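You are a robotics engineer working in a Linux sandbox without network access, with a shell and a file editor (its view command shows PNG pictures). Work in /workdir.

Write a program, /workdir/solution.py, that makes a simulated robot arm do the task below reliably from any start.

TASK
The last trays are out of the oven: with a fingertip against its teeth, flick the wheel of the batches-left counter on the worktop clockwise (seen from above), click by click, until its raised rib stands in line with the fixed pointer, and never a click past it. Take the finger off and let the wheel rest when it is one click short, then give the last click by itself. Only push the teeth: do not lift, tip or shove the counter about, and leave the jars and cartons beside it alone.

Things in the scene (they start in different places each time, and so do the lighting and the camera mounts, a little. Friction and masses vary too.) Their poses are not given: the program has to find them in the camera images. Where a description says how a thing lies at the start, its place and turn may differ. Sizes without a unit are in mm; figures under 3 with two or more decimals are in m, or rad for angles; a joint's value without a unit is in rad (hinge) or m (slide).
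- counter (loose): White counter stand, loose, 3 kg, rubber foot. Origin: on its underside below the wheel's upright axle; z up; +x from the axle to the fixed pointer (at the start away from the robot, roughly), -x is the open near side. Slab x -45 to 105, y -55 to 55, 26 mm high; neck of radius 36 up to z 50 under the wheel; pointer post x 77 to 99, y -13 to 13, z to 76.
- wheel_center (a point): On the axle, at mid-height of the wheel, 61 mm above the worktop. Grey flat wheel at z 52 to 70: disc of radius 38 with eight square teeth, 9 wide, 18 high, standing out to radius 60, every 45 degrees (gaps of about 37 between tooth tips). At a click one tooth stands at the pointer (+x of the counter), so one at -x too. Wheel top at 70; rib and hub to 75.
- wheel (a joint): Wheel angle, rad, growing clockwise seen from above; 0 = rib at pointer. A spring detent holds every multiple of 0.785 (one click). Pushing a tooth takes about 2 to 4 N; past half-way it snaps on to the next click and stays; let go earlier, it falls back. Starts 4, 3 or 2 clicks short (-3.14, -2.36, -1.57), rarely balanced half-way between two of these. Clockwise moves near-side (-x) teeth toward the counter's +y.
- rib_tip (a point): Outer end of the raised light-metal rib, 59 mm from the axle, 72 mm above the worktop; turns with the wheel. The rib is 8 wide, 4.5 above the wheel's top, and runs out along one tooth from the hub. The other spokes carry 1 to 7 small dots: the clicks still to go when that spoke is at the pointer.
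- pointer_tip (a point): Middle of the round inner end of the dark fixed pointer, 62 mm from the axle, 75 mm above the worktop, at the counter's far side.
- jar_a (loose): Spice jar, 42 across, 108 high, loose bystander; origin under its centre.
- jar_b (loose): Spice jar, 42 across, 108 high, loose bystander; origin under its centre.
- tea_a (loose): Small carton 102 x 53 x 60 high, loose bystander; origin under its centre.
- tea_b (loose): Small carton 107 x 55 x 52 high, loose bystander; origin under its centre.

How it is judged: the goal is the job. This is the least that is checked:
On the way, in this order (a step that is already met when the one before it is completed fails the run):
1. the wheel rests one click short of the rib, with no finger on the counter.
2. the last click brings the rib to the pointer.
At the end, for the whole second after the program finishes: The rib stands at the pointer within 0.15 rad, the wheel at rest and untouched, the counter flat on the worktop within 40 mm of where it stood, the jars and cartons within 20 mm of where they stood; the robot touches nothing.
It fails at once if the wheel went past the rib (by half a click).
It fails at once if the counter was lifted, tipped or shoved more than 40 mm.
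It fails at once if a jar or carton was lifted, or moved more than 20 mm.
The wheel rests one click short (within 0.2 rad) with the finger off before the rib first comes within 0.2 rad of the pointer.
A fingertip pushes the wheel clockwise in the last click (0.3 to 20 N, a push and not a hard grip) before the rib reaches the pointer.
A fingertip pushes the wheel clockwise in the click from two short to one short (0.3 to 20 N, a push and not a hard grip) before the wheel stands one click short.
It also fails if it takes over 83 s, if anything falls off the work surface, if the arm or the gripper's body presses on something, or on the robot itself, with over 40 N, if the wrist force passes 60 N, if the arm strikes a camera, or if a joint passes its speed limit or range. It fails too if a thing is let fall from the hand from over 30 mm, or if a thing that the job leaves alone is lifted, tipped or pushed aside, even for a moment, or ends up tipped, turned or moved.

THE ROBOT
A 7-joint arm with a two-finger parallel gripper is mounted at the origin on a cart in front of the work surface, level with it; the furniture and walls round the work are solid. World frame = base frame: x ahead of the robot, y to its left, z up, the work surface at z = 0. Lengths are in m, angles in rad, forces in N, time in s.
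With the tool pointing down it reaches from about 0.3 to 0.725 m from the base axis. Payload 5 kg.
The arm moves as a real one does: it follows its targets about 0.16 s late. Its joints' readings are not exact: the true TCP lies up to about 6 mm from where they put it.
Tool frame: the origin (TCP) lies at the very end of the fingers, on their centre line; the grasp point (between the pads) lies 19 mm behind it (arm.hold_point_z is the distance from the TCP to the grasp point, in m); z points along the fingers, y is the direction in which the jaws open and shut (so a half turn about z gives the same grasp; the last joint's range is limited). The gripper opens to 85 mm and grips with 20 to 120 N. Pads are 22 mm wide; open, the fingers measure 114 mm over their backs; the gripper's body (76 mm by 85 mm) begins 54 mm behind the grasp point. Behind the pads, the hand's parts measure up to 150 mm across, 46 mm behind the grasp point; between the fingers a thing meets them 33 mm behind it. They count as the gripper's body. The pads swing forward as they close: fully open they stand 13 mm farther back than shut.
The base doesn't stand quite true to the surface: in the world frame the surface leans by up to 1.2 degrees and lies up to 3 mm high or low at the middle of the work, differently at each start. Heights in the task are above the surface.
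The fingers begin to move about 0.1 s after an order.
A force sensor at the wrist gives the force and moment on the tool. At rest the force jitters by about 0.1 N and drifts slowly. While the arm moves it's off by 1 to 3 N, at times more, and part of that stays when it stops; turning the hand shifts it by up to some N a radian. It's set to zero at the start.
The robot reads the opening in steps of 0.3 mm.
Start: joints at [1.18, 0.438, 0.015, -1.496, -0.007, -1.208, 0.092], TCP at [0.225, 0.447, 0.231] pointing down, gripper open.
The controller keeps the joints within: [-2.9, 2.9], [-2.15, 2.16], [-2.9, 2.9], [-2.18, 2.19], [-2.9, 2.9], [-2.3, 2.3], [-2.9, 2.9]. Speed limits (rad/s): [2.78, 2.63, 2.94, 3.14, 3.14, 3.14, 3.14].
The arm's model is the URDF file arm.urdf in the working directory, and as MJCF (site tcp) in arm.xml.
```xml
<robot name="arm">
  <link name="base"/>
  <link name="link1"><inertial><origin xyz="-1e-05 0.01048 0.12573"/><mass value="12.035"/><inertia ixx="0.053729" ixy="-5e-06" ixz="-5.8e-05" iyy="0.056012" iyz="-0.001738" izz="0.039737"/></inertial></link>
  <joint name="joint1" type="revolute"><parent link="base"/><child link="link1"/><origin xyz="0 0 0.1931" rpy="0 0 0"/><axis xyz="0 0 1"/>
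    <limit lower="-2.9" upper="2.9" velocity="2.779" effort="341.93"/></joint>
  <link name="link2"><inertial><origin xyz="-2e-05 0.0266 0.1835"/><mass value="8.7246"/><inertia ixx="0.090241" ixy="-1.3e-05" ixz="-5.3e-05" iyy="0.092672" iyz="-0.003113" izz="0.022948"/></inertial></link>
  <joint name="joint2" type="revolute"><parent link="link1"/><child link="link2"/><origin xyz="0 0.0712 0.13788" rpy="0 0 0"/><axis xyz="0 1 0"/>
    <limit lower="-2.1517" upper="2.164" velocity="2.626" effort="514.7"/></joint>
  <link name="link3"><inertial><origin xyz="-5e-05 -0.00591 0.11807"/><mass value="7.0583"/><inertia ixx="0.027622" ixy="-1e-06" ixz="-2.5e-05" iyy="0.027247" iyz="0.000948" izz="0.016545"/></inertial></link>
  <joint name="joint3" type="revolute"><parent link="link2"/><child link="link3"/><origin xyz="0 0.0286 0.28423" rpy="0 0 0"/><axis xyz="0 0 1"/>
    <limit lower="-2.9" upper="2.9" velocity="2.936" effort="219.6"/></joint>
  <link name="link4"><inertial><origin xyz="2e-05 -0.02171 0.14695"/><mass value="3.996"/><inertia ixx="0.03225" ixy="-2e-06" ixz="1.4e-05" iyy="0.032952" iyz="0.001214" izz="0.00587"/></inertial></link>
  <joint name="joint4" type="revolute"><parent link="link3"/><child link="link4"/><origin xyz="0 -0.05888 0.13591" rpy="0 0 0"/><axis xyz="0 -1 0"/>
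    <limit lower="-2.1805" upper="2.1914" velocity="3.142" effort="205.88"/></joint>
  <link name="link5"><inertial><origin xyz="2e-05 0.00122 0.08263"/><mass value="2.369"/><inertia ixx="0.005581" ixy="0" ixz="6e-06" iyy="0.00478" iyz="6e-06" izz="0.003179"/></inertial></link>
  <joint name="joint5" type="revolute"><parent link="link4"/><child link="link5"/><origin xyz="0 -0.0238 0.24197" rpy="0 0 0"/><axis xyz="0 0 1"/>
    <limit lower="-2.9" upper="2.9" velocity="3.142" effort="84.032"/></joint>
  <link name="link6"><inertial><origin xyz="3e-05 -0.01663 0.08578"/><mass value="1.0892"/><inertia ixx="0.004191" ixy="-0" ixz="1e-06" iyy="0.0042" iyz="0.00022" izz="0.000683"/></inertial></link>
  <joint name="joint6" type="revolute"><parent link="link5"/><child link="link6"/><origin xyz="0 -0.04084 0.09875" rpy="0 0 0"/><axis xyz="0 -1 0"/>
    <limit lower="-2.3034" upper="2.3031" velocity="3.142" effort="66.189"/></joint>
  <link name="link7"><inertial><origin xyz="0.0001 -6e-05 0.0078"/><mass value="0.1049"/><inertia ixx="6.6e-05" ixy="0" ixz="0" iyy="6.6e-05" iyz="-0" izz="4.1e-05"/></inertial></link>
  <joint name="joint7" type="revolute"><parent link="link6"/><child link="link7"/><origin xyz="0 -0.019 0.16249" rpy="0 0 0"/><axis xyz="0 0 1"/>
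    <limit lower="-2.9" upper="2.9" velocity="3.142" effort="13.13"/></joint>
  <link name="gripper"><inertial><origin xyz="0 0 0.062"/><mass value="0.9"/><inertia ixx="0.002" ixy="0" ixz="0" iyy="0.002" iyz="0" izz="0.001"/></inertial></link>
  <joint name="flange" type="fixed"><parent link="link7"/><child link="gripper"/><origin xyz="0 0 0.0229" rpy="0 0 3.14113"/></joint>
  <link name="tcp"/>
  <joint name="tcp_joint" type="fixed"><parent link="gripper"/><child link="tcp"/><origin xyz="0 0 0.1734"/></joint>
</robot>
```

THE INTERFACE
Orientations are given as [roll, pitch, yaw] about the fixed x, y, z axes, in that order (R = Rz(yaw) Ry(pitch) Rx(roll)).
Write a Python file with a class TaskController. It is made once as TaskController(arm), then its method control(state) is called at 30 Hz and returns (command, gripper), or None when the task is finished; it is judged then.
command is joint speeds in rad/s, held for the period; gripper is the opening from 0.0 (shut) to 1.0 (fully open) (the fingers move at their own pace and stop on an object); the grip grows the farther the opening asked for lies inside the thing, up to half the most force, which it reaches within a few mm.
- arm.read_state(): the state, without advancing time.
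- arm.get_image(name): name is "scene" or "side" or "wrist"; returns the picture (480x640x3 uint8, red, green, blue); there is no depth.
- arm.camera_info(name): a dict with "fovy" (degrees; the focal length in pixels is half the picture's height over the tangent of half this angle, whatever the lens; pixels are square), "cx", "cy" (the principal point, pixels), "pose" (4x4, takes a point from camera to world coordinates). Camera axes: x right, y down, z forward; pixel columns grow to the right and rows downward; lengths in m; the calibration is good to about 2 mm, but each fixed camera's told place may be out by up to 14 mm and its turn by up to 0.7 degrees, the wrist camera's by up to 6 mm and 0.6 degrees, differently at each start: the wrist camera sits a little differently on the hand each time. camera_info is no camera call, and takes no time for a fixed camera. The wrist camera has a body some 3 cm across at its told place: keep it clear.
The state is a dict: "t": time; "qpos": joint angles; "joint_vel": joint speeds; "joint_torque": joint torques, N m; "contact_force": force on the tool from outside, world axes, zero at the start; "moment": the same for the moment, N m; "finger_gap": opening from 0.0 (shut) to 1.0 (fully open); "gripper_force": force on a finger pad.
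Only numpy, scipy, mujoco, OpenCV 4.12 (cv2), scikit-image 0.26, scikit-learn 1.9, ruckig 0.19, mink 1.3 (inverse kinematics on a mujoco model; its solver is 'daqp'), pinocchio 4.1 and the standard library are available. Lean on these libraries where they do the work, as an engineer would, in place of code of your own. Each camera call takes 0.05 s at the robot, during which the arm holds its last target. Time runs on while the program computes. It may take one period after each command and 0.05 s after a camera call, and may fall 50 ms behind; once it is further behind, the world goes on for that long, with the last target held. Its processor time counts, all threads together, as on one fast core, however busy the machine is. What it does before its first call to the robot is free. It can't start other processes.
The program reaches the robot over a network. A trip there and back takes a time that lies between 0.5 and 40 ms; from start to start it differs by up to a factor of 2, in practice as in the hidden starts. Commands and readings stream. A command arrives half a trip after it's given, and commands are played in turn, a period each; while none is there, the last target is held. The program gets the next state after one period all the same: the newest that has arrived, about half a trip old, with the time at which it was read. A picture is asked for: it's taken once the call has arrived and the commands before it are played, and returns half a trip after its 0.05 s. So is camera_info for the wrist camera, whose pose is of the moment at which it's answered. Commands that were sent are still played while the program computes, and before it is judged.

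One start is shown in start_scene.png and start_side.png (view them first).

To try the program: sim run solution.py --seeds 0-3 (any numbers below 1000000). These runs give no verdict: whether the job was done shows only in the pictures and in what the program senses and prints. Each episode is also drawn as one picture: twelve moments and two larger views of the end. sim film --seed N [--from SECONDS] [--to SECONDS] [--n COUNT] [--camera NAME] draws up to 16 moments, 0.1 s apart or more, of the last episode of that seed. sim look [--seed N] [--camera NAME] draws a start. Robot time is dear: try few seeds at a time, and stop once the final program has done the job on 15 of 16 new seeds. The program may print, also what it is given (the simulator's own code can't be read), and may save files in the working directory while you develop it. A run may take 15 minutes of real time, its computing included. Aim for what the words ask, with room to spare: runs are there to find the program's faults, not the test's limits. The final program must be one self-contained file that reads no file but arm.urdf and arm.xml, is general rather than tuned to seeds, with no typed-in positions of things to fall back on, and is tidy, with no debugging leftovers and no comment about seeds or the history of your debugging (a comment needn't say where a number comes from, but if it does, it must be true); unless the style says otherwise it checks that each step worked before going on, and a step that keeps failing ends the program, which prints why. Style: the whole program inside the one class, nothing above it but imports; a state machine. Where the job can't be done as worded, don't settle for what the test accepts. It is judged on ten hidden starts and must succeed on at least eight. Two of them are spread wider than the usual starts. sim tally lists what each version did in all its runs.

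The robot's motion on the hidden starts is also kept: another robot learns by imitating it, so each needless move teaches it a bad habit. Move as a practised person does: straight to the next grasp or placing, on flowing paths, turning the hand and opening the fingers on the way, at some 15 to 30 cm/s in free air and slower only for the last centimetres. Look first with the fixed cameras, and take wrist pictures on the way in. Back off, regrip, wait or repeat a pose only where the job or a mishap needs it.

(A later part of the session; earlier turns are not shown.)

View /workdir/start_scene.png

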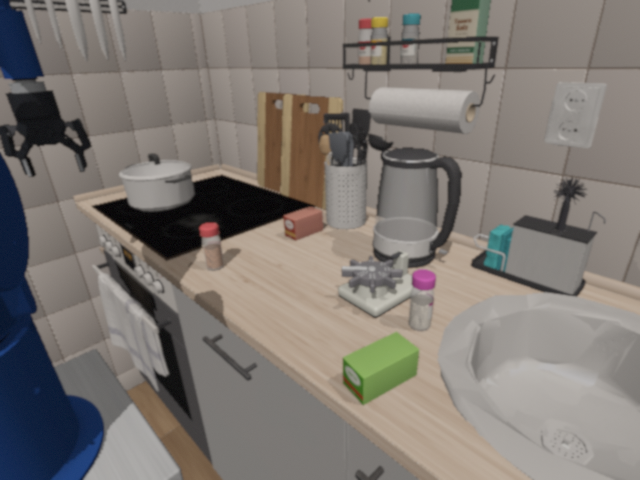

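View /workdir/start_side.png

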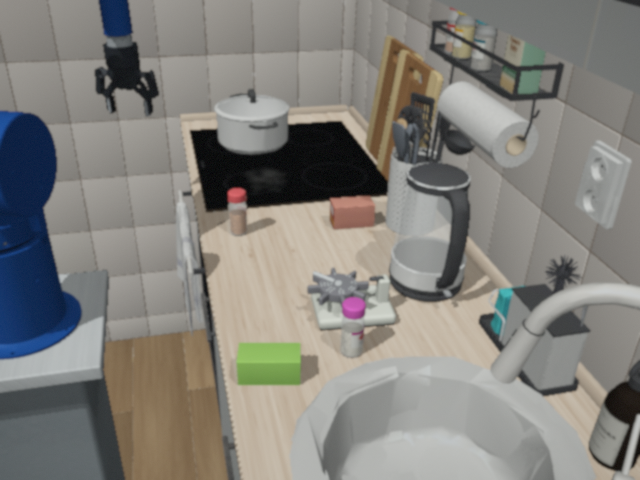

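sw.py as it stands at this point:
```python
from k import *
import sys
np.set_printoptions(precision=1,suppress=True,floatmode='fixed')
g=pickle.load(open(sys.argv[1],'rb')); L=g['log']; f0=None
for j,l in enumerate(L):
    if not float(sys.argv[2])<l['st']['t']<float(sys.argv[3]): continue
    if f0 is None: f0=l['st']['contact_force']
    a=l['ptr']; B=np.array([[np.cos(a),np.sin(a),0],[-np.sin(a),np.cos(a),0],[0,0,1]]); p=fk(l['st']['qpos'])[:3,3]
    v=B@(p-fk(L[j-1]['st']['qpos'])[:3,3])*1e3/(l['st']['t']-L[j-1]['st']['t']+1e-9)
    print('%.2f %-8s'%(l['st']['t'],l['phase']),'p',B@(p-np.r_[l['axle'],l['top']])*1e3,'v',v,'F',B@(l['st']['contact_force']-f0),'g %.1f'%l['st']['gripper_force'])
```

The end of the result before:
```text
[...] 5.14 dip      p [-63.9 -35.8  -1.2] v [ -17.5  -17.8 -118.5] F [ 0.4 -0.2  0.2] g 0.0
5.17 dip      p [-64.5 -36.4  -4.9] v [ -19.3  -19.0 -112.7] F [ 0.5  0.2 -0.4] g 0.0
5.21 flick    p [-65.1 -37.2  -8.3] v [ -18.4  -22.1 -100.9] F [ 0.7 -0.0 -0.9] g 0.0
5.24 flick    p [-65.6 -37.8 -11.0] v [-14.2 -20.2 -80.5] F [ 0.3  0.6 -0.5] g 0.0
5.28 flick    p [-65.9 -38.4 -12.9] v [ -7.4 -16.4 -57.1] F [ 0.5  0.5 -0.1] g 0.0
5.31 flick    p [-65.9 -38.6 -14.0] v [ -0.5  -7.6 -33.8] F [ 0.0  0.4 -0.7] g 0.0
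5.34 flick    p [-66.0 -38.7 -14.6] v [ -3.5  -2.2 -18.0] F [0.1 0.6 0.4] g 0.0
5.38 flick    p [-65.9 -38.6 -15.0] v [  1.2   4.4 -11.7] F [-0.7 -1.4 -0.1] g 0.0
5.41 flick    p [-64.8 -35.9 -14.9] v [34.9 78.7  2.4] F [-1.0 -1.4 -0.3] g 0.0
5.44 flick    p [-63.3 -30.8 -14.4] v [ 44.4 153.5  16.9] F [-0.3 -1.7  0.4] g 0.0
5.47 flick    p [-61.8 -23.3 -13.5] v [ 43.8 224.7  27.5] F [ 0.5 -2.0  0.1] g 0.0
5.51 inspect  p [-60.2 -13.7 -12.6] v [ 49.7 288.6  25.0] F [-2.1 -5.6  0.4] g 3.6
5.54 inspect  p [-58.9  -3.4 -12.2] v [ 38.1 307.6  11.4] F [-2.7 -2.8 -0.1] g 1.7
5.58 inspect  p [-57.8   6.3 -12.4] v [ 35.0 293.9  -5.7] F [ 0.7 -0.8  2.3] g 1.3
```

```bash
cd /workdir; python sw.py data/r_0000.pkl 3.5 6.0 | cut -c1-100; echo;  python sw.py data/r_0000.pkl 7.3 8.6|cut -c1-100;  sim film --seed 0 --from 3.9 --to 5.4 --n 16 --camera wrist
```

```text
3.53 flick    p [-63.6 -25.8 -14.2] v [ 51.8 193.4  10.7] F [0.0 0.0 0.0] g 0.0
3.57 inspect  p [-62.2 -17.8 -13.8] v [ 41.1 241.4  13.2] F [-0.4 -1.3  1.3] g 0.0
3.60 inspect  p [-61.4  -8.8 -13.5] v [ 22.6 268.3   9.6] F [-4.8 -3.2 -1.1] g 2.5
3.63 inspect  p [-60.5   0.5 -13.4] v [ 29.4 280.3   3.3] F [-0.7 -1.2 -0.3] g 1.1
3.67 inspect  p [-59.6   9.0 -13.5] v [ 27.0 254.8  -4.7] F [-0.6  1.7  1.2] g 0.5
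3.70 inspect  p [-59.4  15.3 -13.8] v [  3.4 188.6  -9.0] F [-0.2  3.2  1.7] g 0.0
3.73 inspect  p [-60.1  18.8 -14.1] v [-19.3 106.1  -8.9] F [-0.6  3.6  1.0] g 0.0
3.77 inspect  p [-61.0  19.6 -14.1] v [-27.8  24.1   0.2] F [-0.9  3.3  0.9] g 0.0
3.80 inspect  p [-62.1  18.1 -14.0] v [-33.7 -44.8   3.8] F [-1.4  2.2  0.8] g 0.0
3.83 inspect  p [-62.7  15.2 -13.3] v [-17.5 -87.1  21.6] F [-0.7  2.3  1.1] g 0.0
3.87 inspect  p [-62.6  11.2 -11.7] v [   3.1 -121.8   47.5] F [-2.0  7.6 -3.1] g 2.3
3.90 inspect  p [-61.8   6.1  -9.0] v [  23.8 -151.9   79.7] F [-1.3  3.3 -2.1] g 1.2
3.93 inspect  p [-60.4   0.7  -5.3] v [  42.0 -163.1  110.9] F [-3.4  4.1 -2.0] g 1.2
3.97 inspect  p [-58.2  -4.6  -0.8] v [  65.2 -157.4  135.8] F [-1.4  0.4  0.5] g 0.0
4.00 inspect  p [-55.4  -9.1   4.2] v [  84.7 -134.8  148.8] F [-2.1  0.7  1.2] g 0.0
4.03 inspect  p [-52.4 -12.6   9.0] v [  90.7 -105.4  145.8] F [-1.4  0.5  2.4] g 0.0
4.07 inspect  p [-49.7 -15.1  13.3] v [ 81.6 -73.9 128.1] F [-0.3 -0.1  3.2] g 0.0
4.10 inspect  p [-47.7 -16.4  16.6] v [ 60.4 -41.6 100.1] F [ 0.1 -0.1  2.3] g 0.0
4.13 inspect  p [-46.6 -16.7  18.9] v [32.6 -9.2 67.4] F [ 0.3 -1.0  2.2] g 0.0
4.17 inspect  p [-46.4 -16.3  20.1] v [ 6.3 14.8 35.7] F [-0.4  0.2  2.1] g 0.0
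4.20 inspect  p [-46.9 -15.1  20.4] v [-16.0  33.1   9.5] F [-0.1  0.4  1.7] g 0.0
4.23 inspect  p [-47.8 -12.9  20.6] v [-28.1  68.0   6.5] F [-0.2 -0.4  1.9] g 0.0
4.27 inspect  p [-49.1  -9.4  20.9] v [-37.3 103.7   7.9] F [-0.2 -0.5  1.5] g 0.0
4.30 inspect  p [-50.5  -4.8  21.2] v [-43.1 138.4  10.8] F [-0.4  0.2  1.8] g 0.0
4.33 inspect  p [-52.1   0.6  21.5] v [-48.8 161.8   7.0] F [-1.3  0.7  1.5] g 0.0
4.37 inspect  p [-53.9   6.3  21.5] v [-53.2 171.2   2.2] F [-1.7  1.3  1.0] g 0.0
4.40 inspect  p [-56.5  14.3  22.6] v [-52.0 166.9  -3.4] F [-1.8  1.8  1.6] g 0.0
4.49 approach p [-60.6  24.7  21.7] v [-45.6 122.9 -12.4] F [-1.2  2.8  1.1] g 0.0
4.58 approach p [-62.6  28.0  20.4] v [-22.5  36.1 -14.8] F [-0.9  1.8  1.2] g 0.0
4.62 approach p [-62.8  27.9  20.1] v [-5.2 -2.8 -8.7] F [-0.7  0.7  1.2] g 0.0
4.65 approach p [-63.0  27.9  19.9] v [-4.6 -1.8 -6.2] F [-0.9  1.5  1.2] g 0.0
4.68 approach p [-62.9  27.8  19.9] v [ 0.7 -0.8 -1.0] F [-1.1  1.0  1.4] g 0.0
4.72 approach p [-62.9  27.8  19.9] v [ 0.4 -0.7  0.3] F [-1.1  1.5  1.4] g 0.0
4.75 approach p [-62.7  27.4  19.9] v [  5.6 -12.2  -0.2] F [-1.1  1.3  1.7] g 0.0
4.78 dip      p [-62.3  26.5  19.9] v [ 13.7 -27.6  -0.2] F [-1.3  1.5  1.1] g 0.0
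4.82 dip      p [-61.8  24.8  19.7] v [ 15.0 -50.4  -3.5] F [-0.6  2.1  1.4] g 0.0
4.85 dip      p [-61.7  22.0  19.2] v [  0.9 -83.6 -14.7] F [-0.2  1.5  1.4] g 0.0
4.88 dip      p [-62.3  18.3  18.4] v [ -15.8 -111.0  -24.9] F [-0.4  1.1  2.0] g 0.0
4.92 dip      p [-62.6  14.6  17.4] v [  -9.1 -112.9  -29.8] F [-0.6  1.3  1.6] g 0.0
4.95 dip      p [-62.5  11.2  16.4] v [   2.6 -100.1  -30.6] F [-0.7  1.1  1.2] g 0.0
4.98 dip      p [-62.2   8.5  15.5] v [  7.9 -82.0 -27.7] F [-0.4  0.7  1.5] g 0.0
5.02 dip      p [-61.6   6.7  14.7] v [ 17.6 -53.9 -22.5] F [-0.7  0.3  1.1] g 0.0
5.05 dip      p [-60.8   5.8  14.1] v [ 26.0 -26.2 -19.5] F [-0.9  0.5  1.3] g 0.0
5.08 dip      p [-59.7   5.7  13.5] v [ 31.7  -4.3 -18.3] F [-0.7  0.8  1.4] g 0.0
5.12 dip      p [-58.8   6.0  12.5] v [ 28.4   9.6 -27.8] F [-1.3  0.9  1.7] g 0.0
5.15 dip      p [-58.1   6.4  11.0] v [ 19.5  11.6 -45.9] F [-1.6  0.8  1.3] g 0.0
5.18 dip      p [-57.8   6.6   8.8] v [  9.2   6.1 -66.8] F [-0.6  0.5  1.7] g 0.0
5.22 dip      p [-57.8   6.6   5.9] v [ -0.7  -0.3 -86.0] F [0.1 0.8 2.1] g 0.0
5.25 dip      p [-58.2   6.4   2.6] v [ -10.1   -6.6 -100.6] F [-0.3  0.1  2.0] g 0.0
5.28 dip      p [-58.7   6.0  -1.0] v [ -17.0  -10.2 -108.7] F [-0.1  1.0  1.1] g 0.0
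5.32 dip      p [-59.5   5.6  -4.6] v [ -22.1  -12.5 -107.4] F [-0.4  1.3  0.2] g 0.0
5.35 flick    p [-60.3   5.1  -7.9] v [-24.5 -13.8 -98.6] F [-0.8  1.5  1.7] g 0.0
5.38 flick    p [-61.1   4.6 -10.7] v [-23.9 -15.1 -82.0] F [-1.1  1.5  0.9] g 0.0
5.42 flick    p [-61.7   4.3 -12.6] v [-17.6  -9.2 -59.7] F [-1.3  1.4  0.1] g 0.0
5.45 flick    p [-62.0   4.1 -13.9] v [ -9.4  -6.4 -38.2] F [-1.1  1.0  1.0] g 0.0
5.48 flick    p [-61.9   4.2 -14.5] v [  1.3   1.4 -17.3] F [-1.0  1.0  1.1] g 0.0
5.52 flick    p [-61.8   4.4 -14.6] v [ 4.7  6.9 -2.8] F [-0.9  0.7  1.5] g 0.0
5.55 flick    p [-61.9   4.9 -14.6] v [-4.6 14.3 -0.2] F [-0.7  0.9  1.9] g 0.0
5.58 flick    p [-62.4   5.7 -14.6] v [-12.4  25.9  -0.1] F [-0.7  0.7  1.7] g 0.0
5.62 flick    p [-62.9   7.2 -14.6] v [-17.0  43.9   1.0] F [-1.7  0.6  1.5] g 0.0
5.65 flick    p [-63.1   9.5 -14.4] v [-6.4 70.0  4.4] F [-1.9  0.3  1.6] g 0.0
5.68 inspect  p [-62.7  12.7 -14.1] v [13.3 95.3  9.1] F [-0.9  1.3  2.1] g 0.0
5.72 inspect  p [-61.9  16.4 -13.8] v [ 24.4 109.2   9.6] F [-0.1 -0.1  1.8] g 0.3
5.75 inspect  p [-60.9  19.9 -13.5] v [ 30.1 107.6   8.8] F [-0.4  1.2  1.9] g 0.0
5.78 inspect  p [-60.1  22.9 -13.3] v [22.1 90.1  5.1] F [0.4 1.7 2.0] g 0.0
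5.82 inspect  p [-60.2  24.8 -13.3] v [-2.7 54.5  1.8] F [-0.4  1.9  1.5] g 0.0
5.85 inspect  p [-60.7  25.6 -13.2] v [-14.7  26.5   1.9] F [-0.6  1.8  1.0] g 0.0
5.88 inspect  p [-61.4  25.8 -13.0] v [-20.4   4.8   7.0] F [-0.3  1.5  2.0] g 0.0
5.92 inspect  p [-62.4  25.3 -12.8] v [-30.5 -15.1   5.0] F [-0.2  1.4  1.5] g 0.0
5.95 inspect  p [-63.7  24.5 -12.4] v [-37.2 -23.1  13.7] F [-0.1  1.4  0.9] g 0.0
5.98 inspect  p [-64.8  23.8 -11.1] v [-34.0 -21.9  39.2] F [-0.7  1.4  0.8] g 0.0

7.31 dip      p [-64.7 -36.2  16.4] v [ 21.2 -59.9  -0.5] F [0.0 0.0 0.0] g 0.0
7.34 dip      p [-64.0 -37.2  15.9] v [ 21.7 -31.3 -13.1] F [ 0.5 -0.1 -0.4] g 0.0
7.38 dip      p [-63.1 -37.4  15.4] v [ 26.1  -6.9 -14.6] F [ 0.3  0.5 -0.1] g 0.0
7.41 dip      p [-62.3 -37.1  14.7] v [ 24.8   9.3 -22.3] F [-0.5  1.1  0.3] g 0.0
7.44 dip      p [-61.6 -36.8  13.4] v [ 18.5   8.4 -39.5] F [-0.5  1.0 -0.1] g 0.0
7.47 dip      p [-61.3 -36.7  11.4] v [  9.8   4.7 -60.3] F [-0.1  1.1  0.2] g 0.0
7.51 dip      p [-61.4 -36.7   8.7] v [ -2.3  -1.3 -80.8] F [-0.3  1.2 -0.0] g 0.0
7.54 dip      p [-61.8 -36.9   5.4] v [-10.7  -4.3 -96.9] F [ 0.0  1.5 -0.2] g 0.0
7.58 dip      p [-62.3 -37.1   1.9] v [ -15.6   -7.1 -107.0] F [ 0.2  1.2 -0.9] g 0.0
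7.61 dip      p [-62.9 -37.4  -1.8] v [ -19.2   -9.0 -111.4] F [-0.1  0.8 -1.0] g 0.0
7.64 dip      p [-63.7 -37.8  -5.4] v [ -23.0  -10.5 -107.4] F [-0.2  0.5 -1.0] g 0.0
7.67 flick    p [-64.5 -38.1  -8.6] v [-24.0 -10.2 -96.6] F [-0.8  0.6 -1.0] g 0.0
7.71 flick    p [-65.2 -38.5 -11.2] v [-21.8 -10.8 -78.1] F [-0.6  1.2 -1.1] g 0.0
7.74 flick    p [-65.7 -38.7 -13.1] v [-15.8  -6.9 -56.7] F [-0.5  1.0 -1.1] g 0.0
7.78 flick    p [-65.9 -38.8 -14.3] v [ -6.1  -2.4 -34.1] F [-0.3  0.7 -1.0] g 0.0
7.81 flick    p [-66.0 -38.5 -14.8] v [ -1.2   8.4 -15.0] F [ 0.6  0.6 -0.8] g 0.0
7.84 flick    p [-66.4 -37.6 -15.0] v [-13.1  27.3  -7.1] F [ 0.4 -0.2 -0.2] g 0.0
7.88 flick    p [-66.9 -35.2 -15.1] v [-13.7  71.0  -3.2] F [-0.8 -0.6 -0.3] g 0.0
7.91 flick    p [-66.3 -30.5 -14.9] v [ 16.1 141.2   5.3] F [-1.7 -0.3  0.3] g 0.0
7.94 flick    p [-64.8 -23.4 -14.6] v [ 46.2 212.2  11.3] F [-0.4 -0.3  0.4] g 0.0
7.97 inspect  p [-63.6 -14.9 -14.1] v [ 36.4 255.4  14.4] F [-0.5 -3.1 -1.1] g 2.5
8.01 inspect  p [-63.0  -5.9 -13.7] v [ 17.0 270.8  10.2] F [-1.3 -2.3 -1.7] g 1.5
8.04 inspect  p [-61.9   3.5 -13.6] v [ 32.1 280.1   4.8] F [ 0.8 -1.8 -0.6] g 1.2
8.07 inspect  p [-61.0  12.0 -13.7] v [ 27.3 255.7  -3.4] F [ 0.3  2.1 -0.5] g 0.5
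8.11 inspect  p [-60.9  18.2 -13.9] v [  3.4 188.2  -7.8] F [0.3 2.4 0.3] g 0.2
8.14 inspect  p [-61.5  21.7 -14.2] v [-18.6 102.7  -8.9] F [-0.5  2.8 -0.5] g 0.0
8.18 inspect  p [-62.3  22.3 -14.2] v [-23.6  18.3   0.2] F [-0.6  3.2 -0.9] g 0.0
8.21 inspect  p [-63.3  20.6 -14.1] v [-29.1 -50.4   4.0] F [-2.0  2.6 -0.7] g 0.0
8.24 inspect  p [-63.8  17.3 -13.4] v [-14.6 -99.2  20.4] F [-0.4  2.2 -0.6] g 0.0
8.28 inspect  p [-63.6  12.8 -11.8] v [   6.0 -135.6   47.4] F [ -4.1  14.6 -10.1] g 6.3
8.31 inspect  p [-62.5   7.0  -9.1] v [  32.7 -172.9   81.2] F [-0.1  2.1 -2.7] g 1.4
8.34 inspect  p [-61.2   1.0  -5.5] v [  40.1 -179.4  109.7] F [-1.8  3.3 -1.9] g 1.5
8.38 inspect  p [-59.2  -4.9  -1.0] v [  57.2 -177.2  135.3] F [-0.8  0.4 -0.9] g 0.4
8.41 inspect  p [-57.1 -10.2   4.1] v [  63.6 -160.0  152.6] F [-0.0 -0.4 -0.4] g 0.0
8.44 inspect  p [-55.1 -14.7   9.5] v [  61.9 -134.0  161.0] F [-0.5 -1.0 -0.6] g 0.0
8.47 inspect  p [-53.3 -18.2  15.0] v [  53.5 -104.3  164.5] F [-0.5 -0.8  0.1] g 0.0
8.51 inspect  p [-51.9 -20.6  20.4] v [ 41.4 -74.6 163.1] F [-0.5  1.0 -0.4] g 0.0
8.54 inspect  p [-50.9 -22.0  25.7] v [ 28.8 -40.4 157.3] F [ 0.3 -0.2 -0.6] g 0.0
8.57 inspect  p [-50.4 -22.2  30.6] v [ 15.9  -5.9 149.0] F [ 0.4 -0.6 -0.9] g 0.0
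picture: /workdir/pics/part_2_0.png
```

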